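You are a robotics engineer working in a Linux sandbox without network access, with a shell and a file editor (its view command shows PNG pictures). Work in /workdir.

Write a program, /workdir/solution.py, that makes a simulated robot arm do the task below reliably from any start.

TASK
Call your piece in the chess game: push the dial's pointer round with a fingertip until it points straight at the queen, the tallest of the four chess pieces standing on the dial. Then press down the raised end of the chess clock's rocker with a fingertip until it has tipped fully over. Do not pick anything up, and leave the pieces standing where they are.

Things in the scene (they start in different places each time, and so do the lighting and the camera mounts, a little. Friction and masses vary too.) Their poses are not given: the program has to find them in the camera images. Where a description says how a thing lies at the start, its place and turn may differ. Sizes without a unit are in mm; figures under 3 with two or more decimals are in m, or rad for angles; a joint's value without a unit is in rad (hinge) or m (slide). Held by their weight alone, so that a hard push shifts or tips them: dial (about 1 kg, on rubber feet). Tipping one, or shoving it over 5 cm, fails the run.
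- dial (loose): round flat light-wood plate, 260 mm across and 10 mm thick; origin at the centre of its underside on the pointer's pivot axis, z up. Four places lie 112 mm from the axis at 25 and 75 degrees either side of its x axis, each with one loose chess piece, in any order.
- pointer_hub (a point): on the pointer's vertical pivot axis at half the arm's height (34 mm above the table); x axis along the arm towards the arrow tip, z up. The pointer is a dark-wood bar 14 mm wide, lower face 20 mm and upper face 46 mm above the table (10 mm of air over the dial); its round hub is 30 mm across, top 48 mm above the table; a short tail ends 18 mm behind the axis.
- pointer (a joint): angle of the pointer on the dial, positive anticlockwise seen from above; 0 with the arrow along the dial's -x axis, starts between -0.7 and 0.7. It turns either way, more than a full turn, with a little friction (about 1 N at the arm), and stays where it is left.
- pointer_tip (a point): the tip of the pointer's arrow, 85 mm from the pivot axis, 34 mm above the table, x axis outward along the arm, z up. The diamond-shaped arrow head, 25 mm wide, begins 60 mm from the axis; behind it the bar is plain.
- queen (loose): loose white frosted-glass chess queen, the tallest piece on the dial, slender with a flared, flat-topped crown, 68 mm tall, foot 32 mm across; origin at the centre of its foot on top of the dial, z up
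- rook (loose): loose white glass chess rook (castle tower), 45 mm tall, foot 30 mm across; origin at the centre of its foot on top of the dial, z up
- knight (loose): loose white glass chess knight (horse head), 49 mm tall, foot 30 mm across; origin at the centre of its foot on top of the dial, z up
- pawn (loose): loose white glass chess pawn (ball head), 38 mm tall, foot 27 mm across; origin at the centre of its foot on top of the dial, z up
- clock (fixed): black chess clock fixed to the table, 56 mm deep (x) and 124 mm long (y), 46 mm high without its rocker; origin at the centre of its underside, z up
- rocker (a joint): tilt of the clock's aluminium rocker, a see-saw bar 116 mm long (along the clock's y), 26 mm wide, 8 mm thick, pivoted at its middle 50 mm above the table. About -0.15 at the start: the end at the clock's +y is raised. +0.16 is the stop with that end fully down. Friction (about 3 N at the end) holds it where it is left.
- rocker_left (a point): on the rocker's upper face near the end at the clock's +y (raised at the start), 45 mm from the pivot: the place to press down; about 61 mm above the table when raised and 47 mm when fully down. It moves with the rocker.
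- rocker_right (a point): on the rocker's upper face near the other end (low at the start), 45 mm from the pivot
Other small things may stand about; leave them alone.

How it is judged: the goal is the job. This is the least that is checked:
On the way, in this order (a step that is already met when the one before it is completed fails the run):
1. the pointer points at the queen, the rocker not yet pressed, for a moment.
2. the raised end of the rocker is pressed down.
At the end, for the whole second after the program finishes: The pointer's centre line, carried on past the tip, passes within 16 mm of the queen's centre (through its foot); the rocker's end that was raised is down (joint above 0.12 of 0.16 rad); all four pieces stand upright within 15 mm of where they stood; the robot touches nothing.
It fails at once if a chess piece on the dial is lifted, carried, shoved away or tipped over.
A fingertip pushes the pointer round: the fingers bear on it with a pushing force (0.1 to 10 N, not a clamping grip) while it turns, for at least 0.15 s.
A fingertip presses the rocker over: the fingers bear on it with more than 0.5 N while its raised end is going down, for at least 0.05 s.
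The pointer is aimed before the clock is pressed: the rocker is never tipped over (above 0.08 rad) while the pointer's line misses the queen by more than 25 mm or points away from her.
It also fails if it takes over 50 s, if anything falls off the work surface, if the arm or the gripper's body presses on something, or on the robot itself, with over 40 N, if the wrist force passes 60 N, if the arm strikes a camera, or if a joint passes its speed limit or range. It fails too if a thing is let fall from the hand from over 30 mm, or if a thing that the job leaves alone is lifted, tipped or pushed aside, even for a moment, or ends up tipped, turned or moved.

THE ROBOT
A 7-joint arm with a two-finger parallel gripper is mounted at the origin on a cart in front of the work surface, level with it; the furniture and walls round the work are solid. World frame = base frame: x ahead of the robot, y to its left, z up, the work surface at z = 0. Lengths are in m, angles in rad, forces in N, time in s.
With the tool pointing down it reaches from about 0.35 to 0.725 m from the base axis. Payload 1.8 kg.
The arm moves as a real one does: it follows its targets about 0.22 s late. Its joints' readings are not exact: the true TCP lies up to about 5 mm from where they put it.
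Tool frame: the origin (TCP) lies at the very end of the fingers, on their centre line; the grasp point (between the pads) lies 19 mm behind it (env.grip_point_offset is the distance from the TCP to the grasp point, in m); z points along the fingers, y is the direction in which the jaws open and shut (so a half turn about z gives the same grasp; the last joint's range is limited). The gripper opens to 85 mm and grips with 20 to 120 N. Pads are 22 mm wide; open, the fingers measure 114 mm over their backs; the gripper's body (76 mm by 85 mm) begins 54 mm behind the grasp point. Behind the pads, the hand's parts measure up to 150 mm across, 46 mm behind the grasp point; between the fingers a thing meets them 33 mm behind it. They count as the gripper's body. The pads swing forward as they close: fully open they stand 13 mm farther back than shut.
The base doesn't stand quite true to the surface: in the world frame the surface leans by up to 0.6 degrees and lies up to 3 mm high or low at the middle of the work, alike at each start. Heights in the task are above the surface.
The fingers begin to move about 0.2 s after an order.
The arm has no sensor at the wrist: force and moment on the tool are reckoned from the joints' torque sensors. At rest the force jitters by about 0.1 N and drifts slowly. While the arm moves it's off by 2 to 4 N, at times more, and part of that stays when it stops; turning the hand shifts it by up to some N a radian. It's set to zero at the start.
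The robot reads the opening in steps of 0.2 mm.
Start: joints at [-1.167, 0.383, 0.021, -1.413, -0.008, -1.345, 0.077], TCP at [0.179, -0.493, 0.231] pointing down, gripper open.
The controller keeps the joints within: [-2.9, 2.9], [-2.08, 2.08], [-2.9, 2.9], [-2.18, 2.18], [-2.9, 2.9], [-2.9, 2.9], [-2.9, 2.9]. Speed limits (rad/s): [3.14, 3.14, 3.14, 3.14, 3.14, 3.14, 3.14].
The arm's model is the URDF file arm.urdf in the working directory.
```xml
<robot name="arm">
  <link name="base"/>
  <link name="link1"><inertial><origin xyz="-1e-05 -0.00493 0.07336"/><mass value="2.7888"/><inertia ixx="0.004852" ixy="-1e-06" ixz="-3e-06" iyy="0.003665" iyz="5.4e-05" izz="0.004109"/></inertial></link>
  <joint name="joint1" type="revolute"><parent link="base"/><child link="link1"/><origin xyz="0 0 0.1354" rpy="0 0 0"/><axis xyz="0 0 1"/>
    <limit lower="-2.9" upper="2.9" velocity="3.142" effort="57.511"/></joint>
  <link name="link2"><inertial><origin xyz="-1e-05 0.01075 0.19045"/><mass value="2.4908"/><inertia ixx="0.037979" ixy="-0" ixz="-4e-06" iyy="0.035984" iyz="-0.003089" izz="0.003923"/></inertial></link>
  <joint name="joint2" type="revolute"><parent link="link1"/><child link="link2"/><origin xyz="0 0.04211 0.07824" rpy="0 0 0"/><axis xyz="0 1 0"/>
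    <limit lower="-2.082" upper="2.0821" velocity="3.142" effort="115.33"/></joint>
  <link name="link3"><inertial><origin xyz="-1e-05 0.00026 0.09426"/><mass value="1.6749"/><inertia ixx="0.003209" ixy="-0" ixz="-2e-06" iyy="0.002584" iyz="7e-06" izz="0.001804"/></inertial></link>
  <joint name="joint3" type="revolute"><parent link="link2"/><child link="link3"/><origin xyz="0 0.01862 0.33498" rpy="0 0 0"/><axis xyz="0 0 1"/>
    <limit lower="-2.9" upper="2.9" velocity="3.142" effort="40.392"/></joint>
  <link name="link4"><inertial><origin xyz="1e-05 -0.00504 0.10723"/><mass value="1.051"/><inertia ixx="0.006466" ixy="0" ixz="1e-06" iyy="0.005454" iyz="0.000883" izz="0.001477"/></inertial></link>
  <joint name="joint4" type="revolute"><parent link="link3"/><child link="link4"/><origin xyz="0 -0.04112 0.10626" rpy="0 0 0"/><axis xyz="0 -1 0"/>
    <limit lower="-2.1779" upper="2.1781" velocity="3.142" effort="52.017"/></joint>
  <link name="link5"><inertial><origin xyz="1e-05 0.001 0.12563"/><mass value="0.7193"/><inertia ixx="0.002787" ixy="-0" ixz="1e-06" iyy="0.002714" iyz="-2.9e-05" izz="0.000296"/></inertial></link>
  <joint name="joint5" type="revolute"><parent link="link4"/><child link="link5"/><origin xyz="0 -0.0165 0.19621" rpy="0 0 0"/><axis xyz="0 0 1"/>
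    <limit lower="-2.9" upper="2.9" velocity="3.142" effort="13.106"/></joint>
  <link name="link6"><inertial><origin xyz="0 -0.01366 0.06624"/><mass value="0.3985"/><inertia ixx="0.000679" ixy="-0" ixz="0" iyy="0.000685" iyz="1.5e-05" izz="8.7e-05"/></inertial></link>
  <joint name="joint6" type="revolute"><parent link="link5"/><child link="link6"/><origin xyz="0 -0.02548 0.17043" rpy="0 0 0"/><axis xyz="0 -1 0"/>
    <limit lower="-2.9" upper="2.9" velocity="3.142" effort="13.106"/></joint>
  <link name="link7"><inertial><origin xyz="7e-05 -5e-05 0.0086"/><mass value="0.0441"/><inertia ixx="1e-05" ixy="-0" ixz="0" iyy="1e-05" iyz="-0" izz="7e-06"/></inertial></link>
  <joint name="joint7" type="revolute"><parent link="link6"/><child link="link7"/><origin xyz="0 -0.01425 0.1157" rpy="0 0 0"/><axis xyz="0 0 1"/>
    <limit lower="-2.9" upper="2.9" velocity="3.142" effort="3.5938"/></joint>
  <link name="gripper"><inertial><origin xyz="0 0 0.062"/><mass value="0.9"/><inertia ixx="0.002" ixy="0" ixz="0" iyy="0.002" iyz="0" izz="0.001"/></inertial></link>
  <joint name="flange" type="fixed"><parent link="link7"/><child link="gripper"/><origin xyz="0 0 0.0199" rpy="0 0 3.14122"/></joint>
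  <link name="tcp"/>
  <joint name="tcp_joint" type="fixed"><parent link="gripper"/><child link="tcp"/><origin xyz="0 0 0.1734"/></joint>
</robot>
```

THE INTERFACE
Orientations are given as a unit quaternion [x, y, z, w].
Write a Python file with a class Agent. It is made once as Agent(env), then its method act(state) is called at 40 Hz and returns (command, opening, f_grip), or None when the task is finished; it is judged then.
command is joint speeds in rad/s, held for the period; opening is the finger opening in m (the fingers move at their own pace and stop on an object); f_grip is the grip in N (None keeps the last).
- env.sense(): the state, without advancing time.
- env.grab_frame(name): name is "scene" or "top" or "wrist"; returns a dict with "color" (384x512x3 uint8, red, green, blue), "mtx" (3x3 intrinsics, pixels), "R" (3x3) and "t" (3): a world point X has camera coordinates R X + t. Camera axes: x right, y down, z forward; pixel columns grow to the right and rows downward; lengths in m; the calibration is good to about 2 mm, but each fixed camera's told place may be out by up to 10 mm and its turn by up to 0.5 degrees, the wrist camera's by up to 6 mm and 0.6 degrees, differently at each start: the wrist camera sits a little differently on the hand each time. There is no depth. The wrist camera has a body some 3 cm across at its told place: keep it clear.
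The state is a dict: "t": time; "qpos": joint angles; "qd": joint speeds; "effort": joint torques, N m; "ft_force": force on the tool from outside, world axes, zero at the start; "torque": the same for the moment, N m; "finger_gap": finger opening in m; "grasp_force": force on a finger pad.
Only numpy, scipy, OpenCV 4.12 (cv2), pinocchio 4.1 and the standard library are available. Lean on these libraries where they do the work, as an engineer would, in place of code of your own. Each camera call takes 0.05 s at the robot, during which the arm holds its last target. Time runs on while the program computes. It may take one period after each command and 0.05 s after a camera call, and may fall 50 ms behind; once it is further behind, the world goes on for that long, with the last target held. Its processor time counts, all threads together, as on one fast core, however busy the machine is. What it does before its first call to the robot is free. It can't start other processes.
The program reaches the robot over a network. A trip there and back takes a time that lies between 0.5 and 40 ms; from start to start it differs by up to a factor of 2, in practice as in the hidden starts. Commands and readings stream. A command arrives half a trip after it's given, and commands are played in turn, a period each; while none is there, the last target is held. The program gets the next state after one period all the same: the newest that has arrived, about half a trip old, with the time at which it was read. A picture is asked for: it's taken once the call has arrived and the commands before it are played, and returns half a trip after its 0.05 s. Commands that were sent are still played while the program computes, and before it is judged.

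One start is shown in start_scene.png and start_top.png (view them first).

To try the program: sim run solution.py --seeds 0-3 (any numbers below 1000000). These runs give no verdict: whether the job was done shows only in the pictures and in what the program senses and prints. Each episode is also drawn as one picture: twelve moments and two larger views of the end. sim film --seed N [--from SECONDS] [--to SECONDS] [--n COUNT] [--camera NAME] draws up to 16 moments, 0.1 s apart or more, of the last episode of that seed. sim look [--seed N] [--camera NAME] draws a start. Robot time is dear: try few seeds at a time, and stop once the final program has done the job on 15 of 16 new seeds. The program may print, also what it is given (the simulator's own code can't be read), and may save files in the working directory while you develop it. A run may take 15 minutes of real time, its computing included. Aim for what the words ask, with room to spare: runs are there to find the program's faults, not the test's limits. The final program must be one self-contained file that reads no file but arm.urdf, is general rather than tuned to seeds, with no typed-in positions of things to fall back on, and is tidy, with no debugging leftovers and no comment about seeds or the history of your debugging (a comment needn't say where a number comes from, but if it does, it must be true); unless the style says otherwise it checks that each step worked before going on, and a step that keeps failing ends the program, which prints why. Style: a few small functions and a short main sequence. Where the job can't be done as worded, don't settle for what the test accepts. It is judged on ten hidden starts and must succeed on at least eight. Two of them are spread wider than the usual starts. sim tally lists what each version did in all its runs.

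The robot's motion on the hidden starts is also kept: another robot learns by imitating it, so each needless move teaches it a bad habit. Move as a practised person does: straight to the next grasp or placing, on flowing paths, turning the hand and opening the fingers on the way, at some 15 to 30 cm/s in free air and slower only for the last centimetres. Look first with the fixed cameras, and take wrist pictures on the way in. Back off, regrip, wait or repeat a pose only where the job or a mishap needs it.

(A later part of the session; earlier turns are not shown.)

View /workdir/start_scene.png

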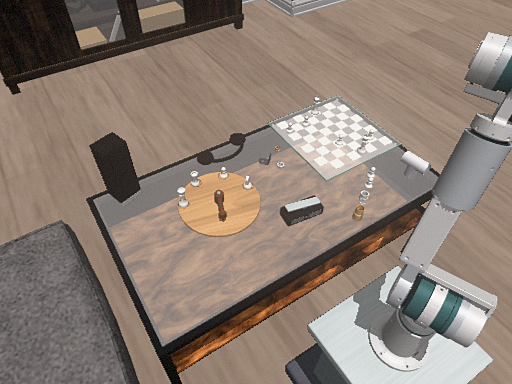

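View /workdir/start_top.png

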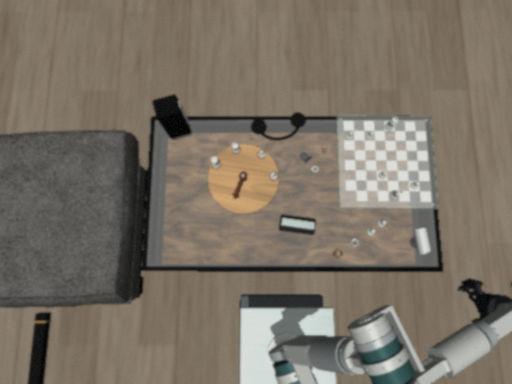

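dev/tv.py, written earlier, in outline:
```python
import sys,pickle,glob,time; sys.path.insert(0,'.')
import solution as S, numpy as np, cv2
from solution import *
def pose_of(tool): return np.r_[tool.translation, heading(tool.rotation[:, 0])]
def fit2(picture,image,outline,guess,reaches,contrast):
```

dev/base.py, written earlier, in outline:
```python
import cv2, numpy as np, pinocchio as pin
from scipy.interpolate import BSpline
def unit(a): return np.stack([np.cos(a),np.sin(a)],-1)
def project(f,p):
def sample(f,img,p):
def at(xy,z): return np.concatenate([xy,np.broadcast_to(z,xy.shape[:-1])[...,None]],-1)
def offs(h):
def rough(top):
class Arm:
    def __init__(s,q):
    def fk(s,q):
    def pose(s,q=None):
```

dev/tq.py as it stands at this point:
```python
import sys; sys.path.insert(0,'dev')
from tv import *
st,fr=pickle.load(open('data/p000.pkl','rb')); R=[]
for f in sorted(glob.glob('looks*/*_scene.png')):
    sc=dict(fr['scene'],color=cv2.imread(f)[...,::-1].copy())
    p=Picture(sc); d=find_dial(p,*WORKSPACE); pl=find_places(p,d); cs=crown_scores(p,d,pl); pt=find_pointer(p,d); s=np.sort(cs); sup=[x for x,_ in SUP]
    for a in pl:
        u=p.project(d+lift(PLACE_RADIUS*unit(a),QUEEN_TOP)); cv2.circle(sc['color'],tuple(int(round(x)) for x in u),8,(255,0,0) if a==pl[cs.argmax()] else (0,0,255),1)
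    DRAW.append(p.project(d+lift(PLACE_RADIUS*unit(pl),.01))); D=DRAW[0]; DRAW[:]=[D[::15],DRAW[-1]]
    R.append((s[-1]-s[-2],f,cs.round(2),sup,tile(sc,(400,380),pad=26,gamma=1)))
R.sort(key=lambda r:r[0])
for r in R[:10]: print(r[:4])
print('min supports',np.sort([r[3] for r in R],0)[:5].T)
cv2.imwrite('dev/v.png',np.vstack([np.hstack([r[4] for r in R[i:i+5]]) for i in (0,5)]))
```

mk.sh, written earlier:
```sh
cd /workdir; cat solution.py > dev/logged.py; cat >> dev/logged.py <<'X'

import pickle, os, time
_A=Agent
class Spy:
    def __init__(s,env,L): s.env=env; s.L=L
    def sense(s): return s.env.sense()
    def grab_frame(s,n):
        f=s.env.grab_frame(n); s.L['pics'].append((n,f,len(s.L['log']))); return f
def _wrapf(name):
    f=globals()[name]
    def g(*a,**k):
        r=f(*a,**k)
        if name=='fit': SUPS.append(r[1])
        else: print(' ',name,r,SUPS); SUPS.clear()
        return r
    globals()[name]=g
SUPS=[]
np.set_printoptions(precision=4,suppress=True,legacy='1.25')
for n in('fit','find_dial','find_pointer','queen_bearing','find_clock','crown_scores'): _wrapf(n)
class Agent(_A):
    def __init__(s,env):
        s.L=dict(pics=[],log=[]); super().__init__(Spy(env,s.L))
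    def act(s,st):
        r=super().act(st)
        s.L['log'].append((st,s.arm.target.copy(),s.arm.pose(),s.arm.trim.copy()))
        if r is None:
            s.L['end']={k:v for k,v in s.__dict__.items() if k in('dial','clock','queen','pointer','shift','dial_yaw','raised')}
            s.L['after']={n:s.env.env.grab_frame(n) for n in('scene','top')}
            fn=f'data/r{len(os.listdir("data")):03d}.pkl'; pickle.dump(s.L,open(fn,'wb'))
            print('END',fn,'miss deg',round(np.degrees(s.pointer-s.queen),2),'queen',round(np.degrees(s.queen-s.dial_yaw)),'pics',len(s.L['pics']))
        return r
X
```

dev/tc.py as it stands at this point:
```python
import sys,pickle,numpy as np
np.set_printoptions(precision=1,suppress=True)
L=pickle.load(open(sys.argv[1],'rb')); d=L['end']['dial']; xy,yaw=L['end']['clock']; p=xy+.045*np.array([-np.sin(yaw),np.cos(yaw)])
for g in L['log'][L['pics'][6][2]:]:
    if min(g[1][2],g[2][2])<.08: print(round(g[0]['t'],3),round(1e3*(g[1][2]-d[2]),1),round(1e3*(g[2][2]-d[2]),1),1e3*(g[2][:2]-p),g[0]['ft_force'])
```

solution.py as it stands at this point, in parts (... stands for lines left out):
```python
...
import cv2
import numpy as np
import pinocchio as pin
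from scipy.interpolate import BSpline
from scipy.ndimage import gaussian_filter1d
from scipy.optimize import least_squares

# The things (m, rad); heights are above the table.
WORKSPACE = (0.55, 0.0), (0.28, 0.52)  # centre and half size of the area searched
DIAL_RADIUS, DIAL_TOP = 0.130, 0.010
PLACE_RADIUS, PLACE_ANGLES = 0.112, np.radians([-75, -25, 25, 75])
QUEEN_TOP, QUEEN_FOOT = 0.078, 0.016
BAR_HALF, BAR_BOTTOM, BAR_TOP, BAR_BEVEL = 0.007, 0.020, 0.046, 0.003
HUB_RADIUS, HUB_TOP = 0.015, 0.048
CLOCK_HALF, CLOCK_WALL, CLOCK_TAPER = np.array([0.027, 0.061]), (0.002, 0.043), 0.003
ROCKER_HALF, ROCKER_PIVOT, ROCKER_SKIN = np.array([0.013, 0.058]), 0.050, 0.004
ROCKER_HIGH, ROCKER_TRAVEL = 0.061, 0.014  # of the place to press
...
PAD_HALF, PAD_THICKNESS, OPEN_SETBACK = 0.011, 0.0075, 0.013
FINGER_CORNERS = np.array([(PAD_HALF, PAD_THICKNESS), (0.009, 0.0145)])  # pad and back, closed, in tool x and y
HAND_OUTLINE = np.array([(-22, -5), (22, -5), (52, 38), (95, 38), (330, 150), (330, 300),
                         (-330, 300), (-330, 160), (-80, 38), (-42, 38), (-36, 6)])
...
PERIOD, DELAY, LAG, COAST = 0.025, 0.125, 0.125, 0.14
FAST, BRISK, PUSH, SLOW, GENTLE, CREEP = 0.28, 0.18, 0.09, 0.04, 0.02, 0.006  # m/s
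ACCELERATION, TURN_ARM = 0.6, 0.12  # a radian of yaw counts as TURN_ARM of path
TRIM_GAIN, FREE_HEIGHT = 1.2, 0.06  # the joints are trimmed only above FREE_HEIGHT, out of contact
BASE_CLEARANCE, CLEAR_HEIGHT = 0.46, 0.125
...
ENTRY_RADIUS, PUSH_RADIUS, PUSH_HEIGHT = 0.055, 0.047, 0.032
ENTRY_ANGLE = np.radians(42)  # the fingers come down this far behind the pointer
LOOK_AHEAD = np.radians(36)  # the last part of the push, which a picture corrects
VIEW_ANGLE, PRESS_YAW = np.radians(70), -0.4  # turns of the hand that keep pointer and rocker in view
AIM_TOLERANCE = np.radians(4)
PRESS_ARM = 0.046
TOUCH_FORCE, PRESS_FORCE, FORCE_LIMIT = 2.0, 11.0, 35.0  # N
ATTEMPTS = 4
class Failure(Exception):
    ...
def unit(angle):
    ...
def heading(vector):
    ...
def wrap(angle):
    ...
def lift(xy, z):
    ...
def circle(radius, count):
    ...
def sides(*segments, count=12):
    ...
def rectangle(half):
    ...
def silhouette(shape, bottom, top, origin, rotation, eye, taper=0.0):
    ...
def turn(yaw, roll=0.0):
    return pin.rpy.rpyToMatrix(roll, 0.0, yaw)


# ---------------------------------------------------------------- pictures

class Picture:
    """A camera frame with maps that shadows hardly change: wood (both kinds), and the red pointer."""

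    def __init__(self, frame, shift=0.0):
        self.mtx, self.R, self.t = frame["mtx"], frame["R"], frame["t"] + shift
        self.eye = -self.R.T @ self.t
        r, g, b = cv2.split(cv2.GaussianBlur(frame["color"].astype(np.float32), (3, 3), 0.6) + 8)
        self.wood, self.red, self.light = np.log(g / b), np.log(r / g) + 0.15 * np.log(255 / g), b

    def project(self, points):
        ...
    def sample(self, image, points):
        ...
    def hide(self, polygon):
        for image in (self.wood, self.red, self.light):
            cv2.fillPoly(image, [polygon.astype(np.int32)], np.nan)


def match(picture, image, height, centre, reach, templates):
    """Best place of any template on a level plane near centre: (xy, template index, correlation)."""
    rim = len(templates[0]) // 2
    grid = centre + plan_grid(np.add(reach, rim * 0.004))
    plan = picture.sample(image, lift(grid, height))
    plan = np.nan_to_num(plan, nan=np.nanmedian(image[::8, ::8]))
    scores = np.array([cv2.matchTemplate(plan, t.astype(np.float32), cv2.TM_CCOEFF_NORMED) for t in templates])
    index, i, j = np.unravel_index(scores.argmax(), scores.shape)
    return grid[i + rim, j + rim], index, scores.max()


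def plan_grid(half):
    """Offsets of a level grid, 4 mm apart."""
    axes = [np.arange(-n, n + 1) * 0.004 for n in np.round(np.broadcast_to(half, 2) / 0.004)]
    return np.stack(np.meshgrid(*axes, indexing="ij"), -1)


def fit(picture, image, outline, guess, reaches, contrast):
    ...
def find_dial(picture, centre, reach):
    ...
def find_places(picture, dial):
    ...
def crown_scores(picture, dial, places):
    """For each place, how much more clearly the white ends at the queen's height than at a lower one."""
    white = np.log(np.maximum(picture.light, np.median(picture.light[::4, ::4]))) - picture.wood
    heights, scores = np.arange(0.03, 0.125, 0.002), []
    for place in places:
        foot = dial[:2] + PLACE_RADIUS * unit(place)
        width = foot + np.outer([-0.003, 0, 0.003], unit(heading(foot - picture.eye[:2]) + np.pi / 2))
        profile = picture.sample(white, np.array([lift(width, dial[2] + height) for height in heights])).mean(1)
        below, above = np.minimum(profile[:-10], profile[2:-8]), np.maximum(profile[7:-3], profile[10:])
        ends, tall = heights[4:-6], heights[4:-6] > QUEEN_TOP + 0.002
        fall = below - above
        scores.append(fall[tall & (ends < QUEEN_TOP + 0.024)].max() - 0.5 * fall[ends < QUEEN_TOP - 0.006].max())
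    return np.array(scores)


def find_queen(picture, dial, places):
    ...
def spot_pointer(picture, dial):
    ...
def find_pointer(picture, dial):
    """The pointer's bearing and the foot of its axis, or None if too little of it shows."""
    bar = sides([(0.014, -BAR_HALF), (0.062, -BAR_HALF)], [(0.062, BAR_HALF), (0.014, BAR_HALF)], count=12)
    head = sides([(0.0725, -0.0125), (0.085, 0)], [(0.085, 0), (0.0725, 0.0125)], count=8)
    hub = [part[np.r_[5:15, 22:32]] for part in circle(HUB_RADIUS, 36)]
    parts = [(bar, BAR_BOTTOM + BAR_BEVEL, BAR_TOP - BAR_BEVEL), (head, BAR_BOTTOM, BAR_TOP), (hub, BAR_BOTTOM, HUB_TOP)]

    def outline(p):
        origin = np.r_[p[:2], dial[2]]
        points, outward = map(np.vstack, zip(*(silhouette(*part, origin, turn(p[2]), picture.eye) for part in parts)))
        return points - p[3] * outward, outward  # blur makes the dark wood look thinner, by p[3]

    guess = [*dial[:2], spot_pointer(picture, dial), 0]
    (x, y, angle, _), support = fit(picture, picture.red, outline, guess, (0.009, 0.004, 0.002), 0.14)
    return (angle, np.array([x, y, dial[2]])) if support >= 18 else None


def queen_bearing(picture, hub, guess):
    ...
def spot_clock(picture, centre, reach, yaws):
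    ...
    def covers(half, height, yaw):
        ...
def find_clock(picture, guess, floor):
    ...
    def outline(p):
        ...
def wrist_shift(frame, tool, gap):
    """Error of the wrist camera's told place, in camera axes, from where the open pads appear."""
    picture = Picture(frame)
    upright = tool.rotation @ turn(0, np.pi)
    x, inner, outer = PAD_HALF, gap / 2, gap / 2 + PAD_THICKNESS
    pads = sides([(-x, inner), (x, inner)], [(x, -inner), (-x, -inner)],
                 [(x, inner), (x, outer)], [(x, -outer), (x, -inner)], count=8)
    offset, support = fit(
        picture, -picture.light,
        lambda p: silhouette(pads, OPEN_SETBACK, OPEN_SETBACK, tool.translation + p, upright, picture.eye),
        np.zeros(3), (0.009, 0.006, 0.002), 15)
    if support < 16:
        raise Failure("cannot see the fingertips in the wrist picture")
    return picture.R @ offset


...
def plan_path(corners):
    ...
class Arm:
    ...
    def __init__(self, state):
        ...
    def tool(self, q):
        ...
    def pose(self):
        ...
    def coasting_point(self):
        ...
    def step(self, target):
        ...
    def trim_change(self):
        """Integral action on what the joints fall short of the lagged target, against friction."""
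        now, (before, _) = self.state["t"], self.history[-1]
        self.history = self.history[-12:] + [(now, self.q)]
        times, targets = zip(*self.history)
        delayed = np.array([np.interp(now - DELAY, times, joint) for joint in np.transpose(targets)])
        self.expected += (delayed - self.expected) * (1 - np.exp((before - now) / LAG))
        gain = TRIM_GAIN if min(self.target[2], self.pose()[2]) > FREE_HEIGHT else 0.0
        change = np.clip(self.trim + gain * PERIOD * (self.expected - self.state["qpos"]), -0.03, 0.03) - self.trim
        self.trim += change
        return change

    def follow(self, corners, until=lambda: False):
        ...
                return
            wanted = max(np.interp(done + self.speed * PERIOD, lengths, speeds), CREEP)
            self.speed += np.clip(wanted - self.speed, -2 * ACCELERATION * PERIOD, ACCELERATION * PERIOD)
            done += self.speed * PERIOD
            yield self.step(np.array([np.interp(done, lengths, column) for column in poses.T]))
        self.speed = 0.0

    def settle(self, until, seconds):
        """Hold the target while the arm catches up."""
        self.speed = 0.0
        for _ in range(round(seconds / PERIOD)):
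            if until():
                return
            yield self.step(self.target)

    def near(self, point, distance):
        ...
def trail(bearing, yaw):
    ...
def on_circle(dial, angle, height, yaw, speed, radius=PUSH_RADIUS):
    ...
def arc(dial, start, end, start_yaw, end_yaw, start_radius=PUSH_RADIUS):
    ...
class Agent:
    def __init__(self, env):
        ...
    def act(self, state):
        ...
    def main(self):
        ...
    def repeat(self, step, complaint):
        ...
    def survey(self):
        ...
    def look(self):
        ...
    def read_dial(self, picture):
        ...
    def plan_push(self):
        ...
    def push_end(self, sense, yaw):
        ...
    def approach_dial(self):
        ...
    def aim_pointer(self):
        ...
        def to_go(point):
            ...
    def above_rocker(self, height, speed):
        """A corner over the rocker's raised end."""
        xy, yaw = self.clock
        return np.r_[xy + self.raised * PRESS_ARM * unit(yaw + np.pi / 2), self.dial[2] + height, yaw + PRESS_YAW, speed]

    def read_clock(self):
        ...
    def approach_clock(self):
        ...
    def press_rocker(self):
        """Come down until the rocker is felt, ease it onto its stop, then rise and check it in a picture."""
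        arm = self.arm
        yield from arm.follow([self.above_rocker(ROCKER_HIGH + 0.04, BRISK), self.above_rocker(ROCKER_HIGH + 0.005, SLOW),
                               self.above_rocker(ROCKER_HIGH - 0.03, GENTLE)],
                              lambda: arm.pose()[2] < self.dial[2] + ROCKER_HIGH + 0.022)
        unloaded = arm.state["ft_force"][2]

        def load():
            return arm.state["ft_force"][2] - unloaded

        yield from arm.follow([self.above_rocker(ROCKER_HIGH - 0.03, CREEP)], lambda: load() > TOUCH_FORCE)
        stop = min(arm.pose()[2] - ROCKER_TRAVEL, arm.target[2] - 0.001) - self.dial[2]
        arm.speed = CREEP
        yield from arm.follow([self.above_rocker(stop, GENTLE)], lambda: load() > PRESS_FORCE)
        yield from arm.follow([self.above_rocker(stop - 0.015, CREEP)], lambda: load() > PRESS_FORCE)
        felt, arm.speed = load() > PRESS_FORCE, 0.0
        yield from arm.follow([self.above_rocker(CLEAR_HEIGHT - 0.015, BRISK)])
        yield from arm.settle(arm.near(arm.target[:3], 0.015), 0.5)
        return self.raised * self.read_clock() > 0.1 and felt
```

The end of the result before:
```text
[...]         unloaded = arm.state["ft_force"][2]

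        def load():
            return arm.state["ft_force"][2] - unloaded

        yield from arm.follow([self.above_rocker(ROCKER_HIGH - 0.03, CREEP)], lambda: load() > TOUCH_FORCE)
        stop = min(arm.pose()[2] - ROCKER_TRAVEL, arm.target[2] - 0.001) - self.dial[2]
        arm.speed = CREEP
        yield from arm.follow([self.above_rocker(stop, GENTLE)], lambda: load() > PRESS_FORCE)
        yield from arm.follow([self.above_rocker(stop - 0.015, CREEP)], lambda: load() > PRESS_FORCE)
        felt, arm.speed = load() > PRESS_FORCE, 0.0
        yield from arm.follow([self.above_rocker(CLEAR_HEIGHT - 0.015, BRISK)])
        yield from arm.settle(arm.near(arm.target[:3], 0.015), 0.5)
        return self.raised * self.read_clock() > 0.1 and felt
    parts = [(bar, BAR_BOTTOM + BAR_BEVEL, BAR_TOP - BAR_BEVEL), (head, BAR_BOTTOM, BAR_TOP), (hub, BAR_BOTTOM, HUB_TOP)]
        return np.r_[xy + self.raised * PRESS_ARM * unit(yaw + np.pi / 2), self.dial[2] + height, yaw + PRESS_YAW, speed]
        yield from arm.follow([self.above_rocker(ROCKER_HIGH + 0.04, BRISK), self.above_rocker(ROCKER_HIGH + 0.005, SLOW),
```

```bash
cd /workdir; sed -i "s/L\['pics'\]\[6\]\[2\]/L['pics'][-2][2]/" dev/tc.py; python dev/tc.py data/r016.pkl | head -48; python - <<'E'
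import sys; sys.path.insert(0,'dev')
from tv import *
import base
for f in sorted(glob.glob('data/p*'))+sorted(glob.glob('data/r01*')):
    D=pickle.load(open(f,'rb')); st,w=(D[0],D[1]['wrist']) if '/p' in f else (D['log'][0][0],D['pics'][2][1])
    a=base.Arm(st['qpos']); print(f,wrist_shift(w,a.fk(a.q),st['finger_gap']),SUP.pop())
E
```

```text
11.842 79.7 106.3 [ 6.4 11.9] [-1.4 -1.8  1.3]
11.867 77.5 103.9 [ 5.2 10. ] [-1.3 -1.6  0.8]
11.892 75.4 101.4 [4.  8.4] [-1.1 -1.4  0.8]
11.917 73.5 98.8 [3.1 7. ] [-0.6 -0.9  0.5]
11.942 71.7 96.2 [2.2 5.5] [-0.3 -0.4  0. ]
11.967 69.9 93.7 [1.5 3.8] [-0.8 -0.7  1.4]
11.992 68.3 91.1 [1.  2.5] [ 0.1 -0.9  1.6]
12.017 66.8 88.3 [0.5 1.6] [-0.1 -1.3  1.6]
12.042 65.3 85.5 [-0.   1.3] [-0.  -1.2  0.6]
12.067 63.8 82.7 [-0.5  1.4] [-0.  -1.2  0.4]
12.092 62.4 80.0 [-1.   1.4] [ 0.1 -0.9  0.6]
12.117 61.0 77.4 [-1.4  1.3] [ 0.7 -1.6  0.4]
12.142 59.6 75.0 [-1.7  1. ] [ 0.2 -1.4  0.6]
12.167 58.3 72.8 [-2.   0.8] [ 0.  -1.6  0.5]
12.192 57.0 70.6 [-2.3  0.7] [ 0.3 -1.3  0.6]
12.217 55.8 68.5 [-2.5  0.7] [ 0.8 -0.8  0.9]
12.242 54.6 66.5 [-2.7  0.8] [ 0.5 -1.1  0.8]
12.267 54.1 64.7 [-2.8  1. ] [ 0.1 -1.   3.6]
12.292 53.6 63.1 [-2.7  1.2] [-0.7 -1.1  4.6]
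12.317 53.1 61.5 [-2.6  1.4] [-0.9 -0.9  3.8]
12.342 52.6 59.9 [-2.6  1.6] [-0.9 -1.   3.7]
12.367 52.1 58.5 [-2.6  1.7] [-0.7 -1.   4.3]
12.392 51.6 57.3 [-2.5  1.8] [-0.4 -1.4  4.7]
12.417 51.1 56.2 [-2.5  1.9] [-0.3 -1.5  4.9]
12.442 50.9 55.1 [-2.5  1.9] [-0.1 -1.7  4.4]
12.467 50.7 54.0 [-2.5  1.9] [ 0.  -1.3  4.3]
12.492 50.5 53.1 [-2.5  1.9] [-0.1 -1.1  4.5]
12.517 50.4 52.3 [-2.6  1.7] [-0.5 -0.5 10.2]
12.542 50.8 52.2 [-2.5  1.7] [-1.   0.2 13.7]
12.567 51.5 52.0 [-2.4  1.7] [-2.4  0.6 17.1]
12.592 52.6 51.9 [-2.4  1.7] [-3.3  1.1 21.1]
12.617 54.1 51.8 [-2.3  1.7] [-3.7  1.3 22.6]
12.642 56.0 51.8 [-2.3  1.7] [-4.1  1.5 23.7]
12.667 58.3 51.7 [-2.3  1.7] [-4.3  1.5 24.1]
12.692 60.9 51.7 [-2.3  1.7] [-4.3  1.6 24.1]
12.717 63.9 51.7 [-2.3  1.7] [-4.4  1.6 24.5]
12.742 67.3 51.7 [-2.3  1.7] [-4.3  1.6 23.8]
12.767 71.0 51.9 [-2.4  1.7] [-3.   0.7 19.3]
12.792 75.1 52.1 [-2.4  1.8] [-1.  -0.  14.1]
12.817 79.6 52.4 [-2.4  1.8] [-0.5 -0.8  8.5]
12.842 84.0 52.8 [-2.5  1.9] [ 1.3 -1.7  1.6]
12.867 88.1 53.5 [-3.7  2.2] [ 0.9 -1.8 -0.6]
12.892 91.7 54.8 [-5.6  2.8] [ 0.1 -1.2 -1.7]
12.917 95.0 56.8 [-7.5  3. ] [ 0.3 -0.8 -1.7]
12.942 98.0 59.5 [-8.5  2.4] [-0.3 -1.4 -1.9]
12.967 100.6 62.5 [-8.4  1.8] [ 0.2 -1.3 -1.3]
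12.992 102.9 65.8 [-7.8  1.2] [-0.1 -1.1 -0.9]
13.017 104.8 69.0 [-7.1  0.5] [-0.4 -1.4 -1. ]
data/p000.pkl [-0.0046  0.0045 -0.0004] (19, 7)
data/p001.pkl [ 0.0013  0.0051 -0.001 ] (28, 6)
data/r010.pkl [-0.0004 -0.0013  0.0038] (30, 6)
data/r011.pkl [-0.0003 -0.0019  0.0042] (21, 9)
data/r012.pkl [ 0.0005  0.0033 -0.0001] (24, 7)
data/r013.pkl [-0.0011 -0.0019 -0.0024] (28, 7)
data/r014.pkl [ 0.0009 -0.0034  0.0007] (30, 6)
data/r015.pkl [ 0.0013  0.0031 -0.0043] (27, 7)
data/r016.pkl [ 0.0009 -0.0034  0.0007] (30, 7)
```

```bash
cd /workdir; cat > dev/tf.py <<'E'
import sys; sys.path.insert(0,'dev')
from tv import *
import base
T=[]
for f in ['data/p000.pkl','data/r011.pkl','data/r012.pkl','data/r015.pkl']:
    D=pickle.load(open(f,'rb')); st,w=(D[0],D[1]['wrist']) if '/p' in f else (D['log'][0][0],D['pics'][2][1])
    a=base.Arm(st['qpos']); print(f,wrist_shift(w,a.fk(a.q),st['finger_gap']),SUP.pop()); T.append(tile(w,(1500,440),pad=16))
cv2.imwrite('dev/v.png',np.vstack(T))
E
python dev/tf.py
```

View /workdir/dev/v.png

```text
data/p000.pkl [-0.0046  0.0045 -0.0004] (19, 7)
data/r011.pkl [-0.0003 -0.0019  0.0042] (21, 8)
data/r012.pkl [ 0.0005  0.0033 -0.0001] (24, 7)
data/r015.pkl [ 0.0013  0.0031 -0.0043] (27, 7)
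```

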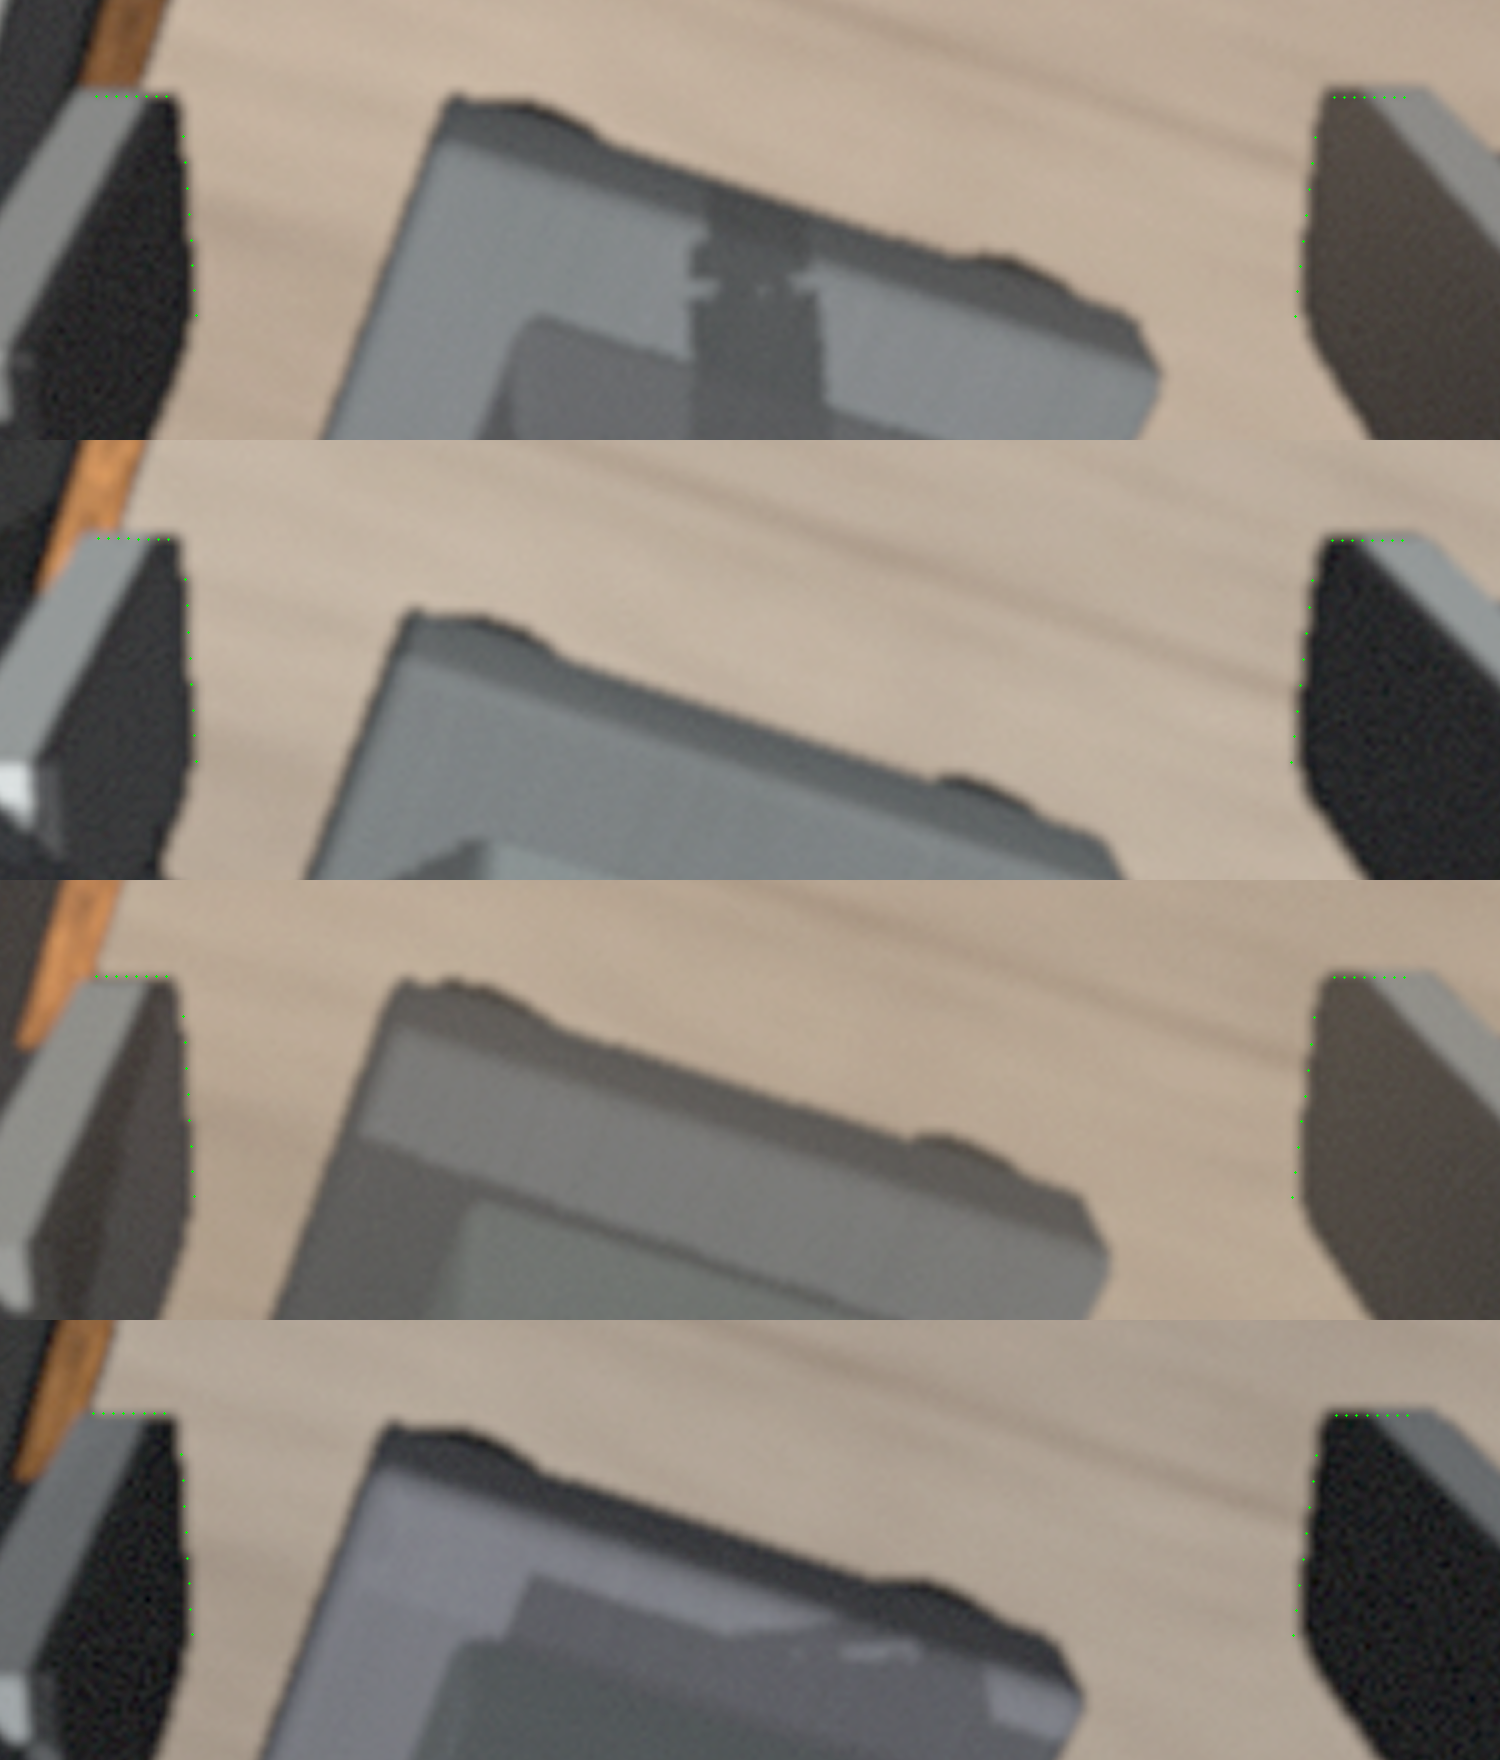

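```bash
cd /workdir; python - <<'E'
s=open('solution.py').read()
def rep(a,b):
    global s
    assert s.count(a)==1,a
    s=s.replace(a,b)
rep('''    """A camera frame with maps that shadows hardly change: wood (both kinds), and the red pointer."""''','''    """A camera frame as maps. The colour ratios hardly change in shadow."""''')
rep('''        self.wood, self.red, self.light = np.log(g / b), np.log(r / g) + 0.15 * np.log(255 / g), b
''','''        self.wood = np.log(g / b)  # high on dial and pointer, low on the pieces
        self.red = np.log(r / g) + 0.15 * np.log(255 / g)  # high on the dark pointer
        self.light = b
        self.warm = r - 0.8 * b  # low on the grey and black fingers
''')
rep("picture, -picture.light,\n","picture, -picture.warm,\n")
rep("(0.009, 0.006, 0.002), 15)","(0.009, 0.006, 0.002), 10)")
rep("(self.wood, self.red, self.light):","(self.wood, self.red, self.light, self.warm):")
rep("""    parts = [(bar, BAR_BOTTOM + BAR_BEVEL, BAR_TOP - BAR_BEVEL), (head, BAR_BOTTOM, BAR_TOP), (hub, BAR_BOTTOM, HUB_TOP)]""","""    parts = [(bar, BAR_BOTTOM + BAR_BEVEL, BAR_TOP - BAR_BEVEL), (head, BAR_BOTTOM, BAR_TOP),
             (hub, BAR_BOTTOM, HUB_TOP)]""")
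rep("""    return (angle, np.array([x, y, dial[2]])) if support >= 18 else None""","""    axis = np.array([x, y, dial[2]])
    return (angle, axis) if support >= 18 and np.linalg.norm(axis - dial) < 0.008 else None""")
rep("""        return np.r_[xy + self.raised * PRESS_ARM * unit(yaw + np.pi / 2), self.dial[2] + height, yaw + PRESS_YAW, speed]""","""        place = xy + self.raised * PRESS_ARM * unit(yaw + np.pi / 2)
        return np.r_[place, self.dial[2] + height, yaw + PRESS_YAW, speed]""")
rep("""        yield from arm.follow([self.above_rocker(ROCKER_HIGH + 0.04, BRISK), self.above_rocker(ROCKER_HIGH + 0.005, SLOW),
                               self.above_rocker(ROCKER_HIGH - 0.03, GENTLE)],
                              lambda: arm.pose()[2] < self.dial[2] + ROCKER_HIGH + 0.022)""","""        way_down = [self.above_rocker(ROCKER_HIGH + rise, speed)
                    for rise, speed in ((0.04, BRISK), (0.005, SLOW), (-0.03, CREEP))]
        yield from arm.follow(way_down, lambda: arm.pose()[2] < self.dial[2] + ROCKER_HIGH + 0.022)""")
rep("""arm.follow([self.above_rocker(ROCKER_HIGH - 0.03, CREEP)], lambda""","""arm.follow(way_down[-1:], lambda""")
rep("""        stop = min(arm.pose()[2] - ROCKER_TRAVEL, arm.target[2] - 0.001) - self.dial[2]""","""        touch = arm.tool(arm.expected).translation[2]
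        stop = min(touch - ROCKER_TRAVEL, arm.target[2] - 0.0005) - self.dial[2]""")
rep('''"""Integral action on what the joints fall short of the lagged target, against friction."""''','''"""Integral action, against friction, on the gap between the joints and the lagged target (expected)."""''')
rep('''    def settle(self, until, seconds):
        """Hold the target while the arm catches up."""
        self.speed = 0.0
''','''    def settle(self, until, seconds):
        """Hold the target while the arm catches up."""
''')
rep("""        below, above = np.minimum(profile[:-10], profile[2:-8]), np.maximum(profile[7:-3], profile[10:])
        ends, tall = heights[4:-6], heights[4:-6] > QUEEN_TOP + 0.002
        fall = below - above
        scores.append(fall[tall & (ends < QUEEN_TOP + 0.024)].max() - 0.5 * fall[ends < QUEEN_TOP - 0.006].max())
""","""        fall = np.minimum(profile[:-10], profile[2:-8]) - np.maximum(profile[7:-3], profile[10:])
        over = heights[4:-6] - QUEEN_TOP  # seen aslant, the crown's far rim lines up with a point above her top
        scores.append(fall[(over > 0.002) & (over < 0.024)].max() - 0.5 * fall[over < -0.006].max())
""")
rep("""    grid = centre + plan_grid(np.add(reach, rim * 0.004))""","""    grid = centre + plan_grid(np.add(reach, rim * GRID_STEP))""")
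rep('''    """Offsets of a level grid, 4 mm apart."""
    axes = [np.arange(-n, n + 1) * 0.004 for n in np.round(np.broadcast_to(half, 2) / 0.004)]''','''    """Offsets of a level grid of the given half size."""
    axes = [np.arange(-n, n + 1) * GRID_STEP for n in np.round(np.broadcast_to(half, 2) / GRID_STEP)]''')
rep("WORKSPACE = (0.55, 0.0), (0.28, 0.52)  # centre and half size of the area searched","WORKSPACE, GRID_STEP = ((0.55, 0.0), (0.28, 0.52)), 0.004  # centre and half size of the area searched, and its grid")
open('solution.py','w').write(s)
E
awk 'length>120' solution.py; python - <<'E'
import sys; sys.path.insert(0,'dev')
from tv import *
import base
for f in sorted(glob.glob('data/p*'))+sorted(glob.glob('data/r0*'))[3:-1]:
    D=pickle.load(open(f,'rb')); st,w=(D[0],D[1]['wrist']) if '/p' in f else (D['log'][0][0],D['pics'][2][1])
    a=base.Arm(st['qpos']); print(f,wrist_shift(w,a.fk(a.q),st['finger_gap']),SUP.pop())
E
python dev/tq.py | cut -c1-120 | head -3; sh dev/mk.sh; sim run dev/logged.py --seeds 1000-1003 | grep "seed\|peaks\|END\|Stop\|find_clock\|find_pointer"
```

```text
data/p000.pkl [-0.0046  0.0038 -0.0007] (29, 10)
data/p001.pkl [ 0.0013  0.0048 -0.0014] (29, 8)
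data/r008.pkl [0.0003 0.0057 0.0012] (32, 8)
data/r009.pkl [-0.0003  0.0016 -0.003 ] (32, 8)
data/r010.pkl [-0.0005 -0.0012  0.0037] (32, 7)
data/r011.pkl [-0.0004 -0.0024  0.0038] (32, 7)
data/r012.pkl [ 0.0005  0.0031 -0.0003] (31, 7)
data/r013.pkl [-0.0012 -0.0019 -0.0025] (32, 7)
data/r014.pkl [ 0.0009 -0.0034  0.0005] (32, 6)
data/r015.pkl [ 0.0013  0.0028 -0.0046] (31, 7)
(np.float32(0.52270794), 'looks2/286_scene.png', array([-0.18,  0.5 , -0.12, -0.03], dtype=float32), [71, 60])
(np.float32(0.52571535), 'looks/111_scene.png', array([-0.  , -0.29,  0.52, -0.47], dtype=float32), [79, 55])
(np.float32(0.5451515), 'looks/146_scene.png', array([-0.17,  0.5 , -0.04, -0.11], dtype=float32), [73, 36])
seed 1000: ran (11.91 s)
  peaks (forces smoothed over 0.04 s; joint_speed as a share of its limit): {'wrist_N': 16.88, 'joint_speed': 0.24}
      find_pointer (3.0859182650512014, array([ 0.5579,  0.2773, -0.0016])) [60]
      find_pointer (4.871007324376082, array([ 0.5572,  0.2764, -0.0016])) [38]
      find_pointer (5.445040602639801, array([ 0.5577,  0.2763, -0.0016])) [48]
      find_clock ((array([ 0.5135, -0.0311]), 0.17798663684512822), -0.15745558360624498) [62]
      find_clock ((array([ 0.5136, -0.0305]), 0.18028893857213416), 0.17442690408202943) [57]
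    END data/r018.pkl miss deg -3.99 queen -24 pics 8
seed 1001: ran (11.18 s)
  peaks (forces smoothed over 0.04 s; joint_speed as a share of its limit): {'wrist_N': 15.34, 'joint_speed': 0.26}
      find_pointer (3.9790749361931965, array([ 0.4886,  0.1222, -0.0016])) [59]
      find_pointer (2.4993569137853497, array([ 0.491 ,  0.1216, -0.0016])) [35]
      find_pointer (1.7777391825908937, array([ 0.4917,  0.1211, -0.0016])) [52]
      find_clock ((array([ 0.448 , -0.1375]), -0.35513538701052444), -0.14967189373213338) [72]
      find_clock ((array([ 0.4473, -0.1366]), -0.34704230501019145), 0.17136979929354704) [60]
    END data/r020.pkl miss deg 0.45 queen 76 pics 8
seed 1002: ran (12.17 s)
  peaks (forces smoothed over 0.04 s; joint_speed as a share of its limit): {'wrist_N': 16.06, 'joint_speed': 0.4}
      find_pointer (2.8005911561649657, array([ 0.5638,  0.2124, -0.0013])) [58]
      find_pointer (5.050390431971768, array([ 0.5664,  0.2067, -0.0013])) [32]
      find_pointer (5.708224507036434, array([ 0.5654,  0.2063, -0.0013])) [44]
      find_clock ((array([ 0.4895, -0.0091]), -0.22084130312652264), -0.1454957015823895) [51]
      find_clock ((array([ 0.4926, -0.0084]), -0.20030153341511453), 0.16581798936790398) [68]
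    END data/r019.pkl miss deg -1.64 queen -24 pics 8
seed 1003: ran (11.36 s)
  peaks (forces smoothed over 0.04 s; joint_speed as a share of its limit): {'wrist_N': 16.01, 'joint_speed': 0.17}
      find_pointer (2.7760031690874176, array([0.5108, 0.2154, 0.    ])) [54]
      find_pointer (2.192167009935922, array([0.5131, 0.2138, 0.    ])) [35]
      find_pointer (1.5446538384316042, array([0.5136, 0.2136, 0.    ])) [43]
      find_clock ((array([ 0.4316, -0.1265]), -0.23411889417867993), -0.15414245815528763) [54]
      find_clock ((array([ 0.4304, -0.1253]), -0.2270474261896912), 0.2340662605584913) [56]
    END data/r017.pkl miss deg 1.48 queen 76 pics 8
seed 1000 drawn, picture: /workdir/pics/film_21_1000.png
seed 1001 drawn, picture: /workdir/pics/film_21_1001.png
seed 1002 drawn, picture: /workdir/pics/film_21_1002.png
seed 1003 drawn, picture: /workdir/pics/film_21_1003.png
```

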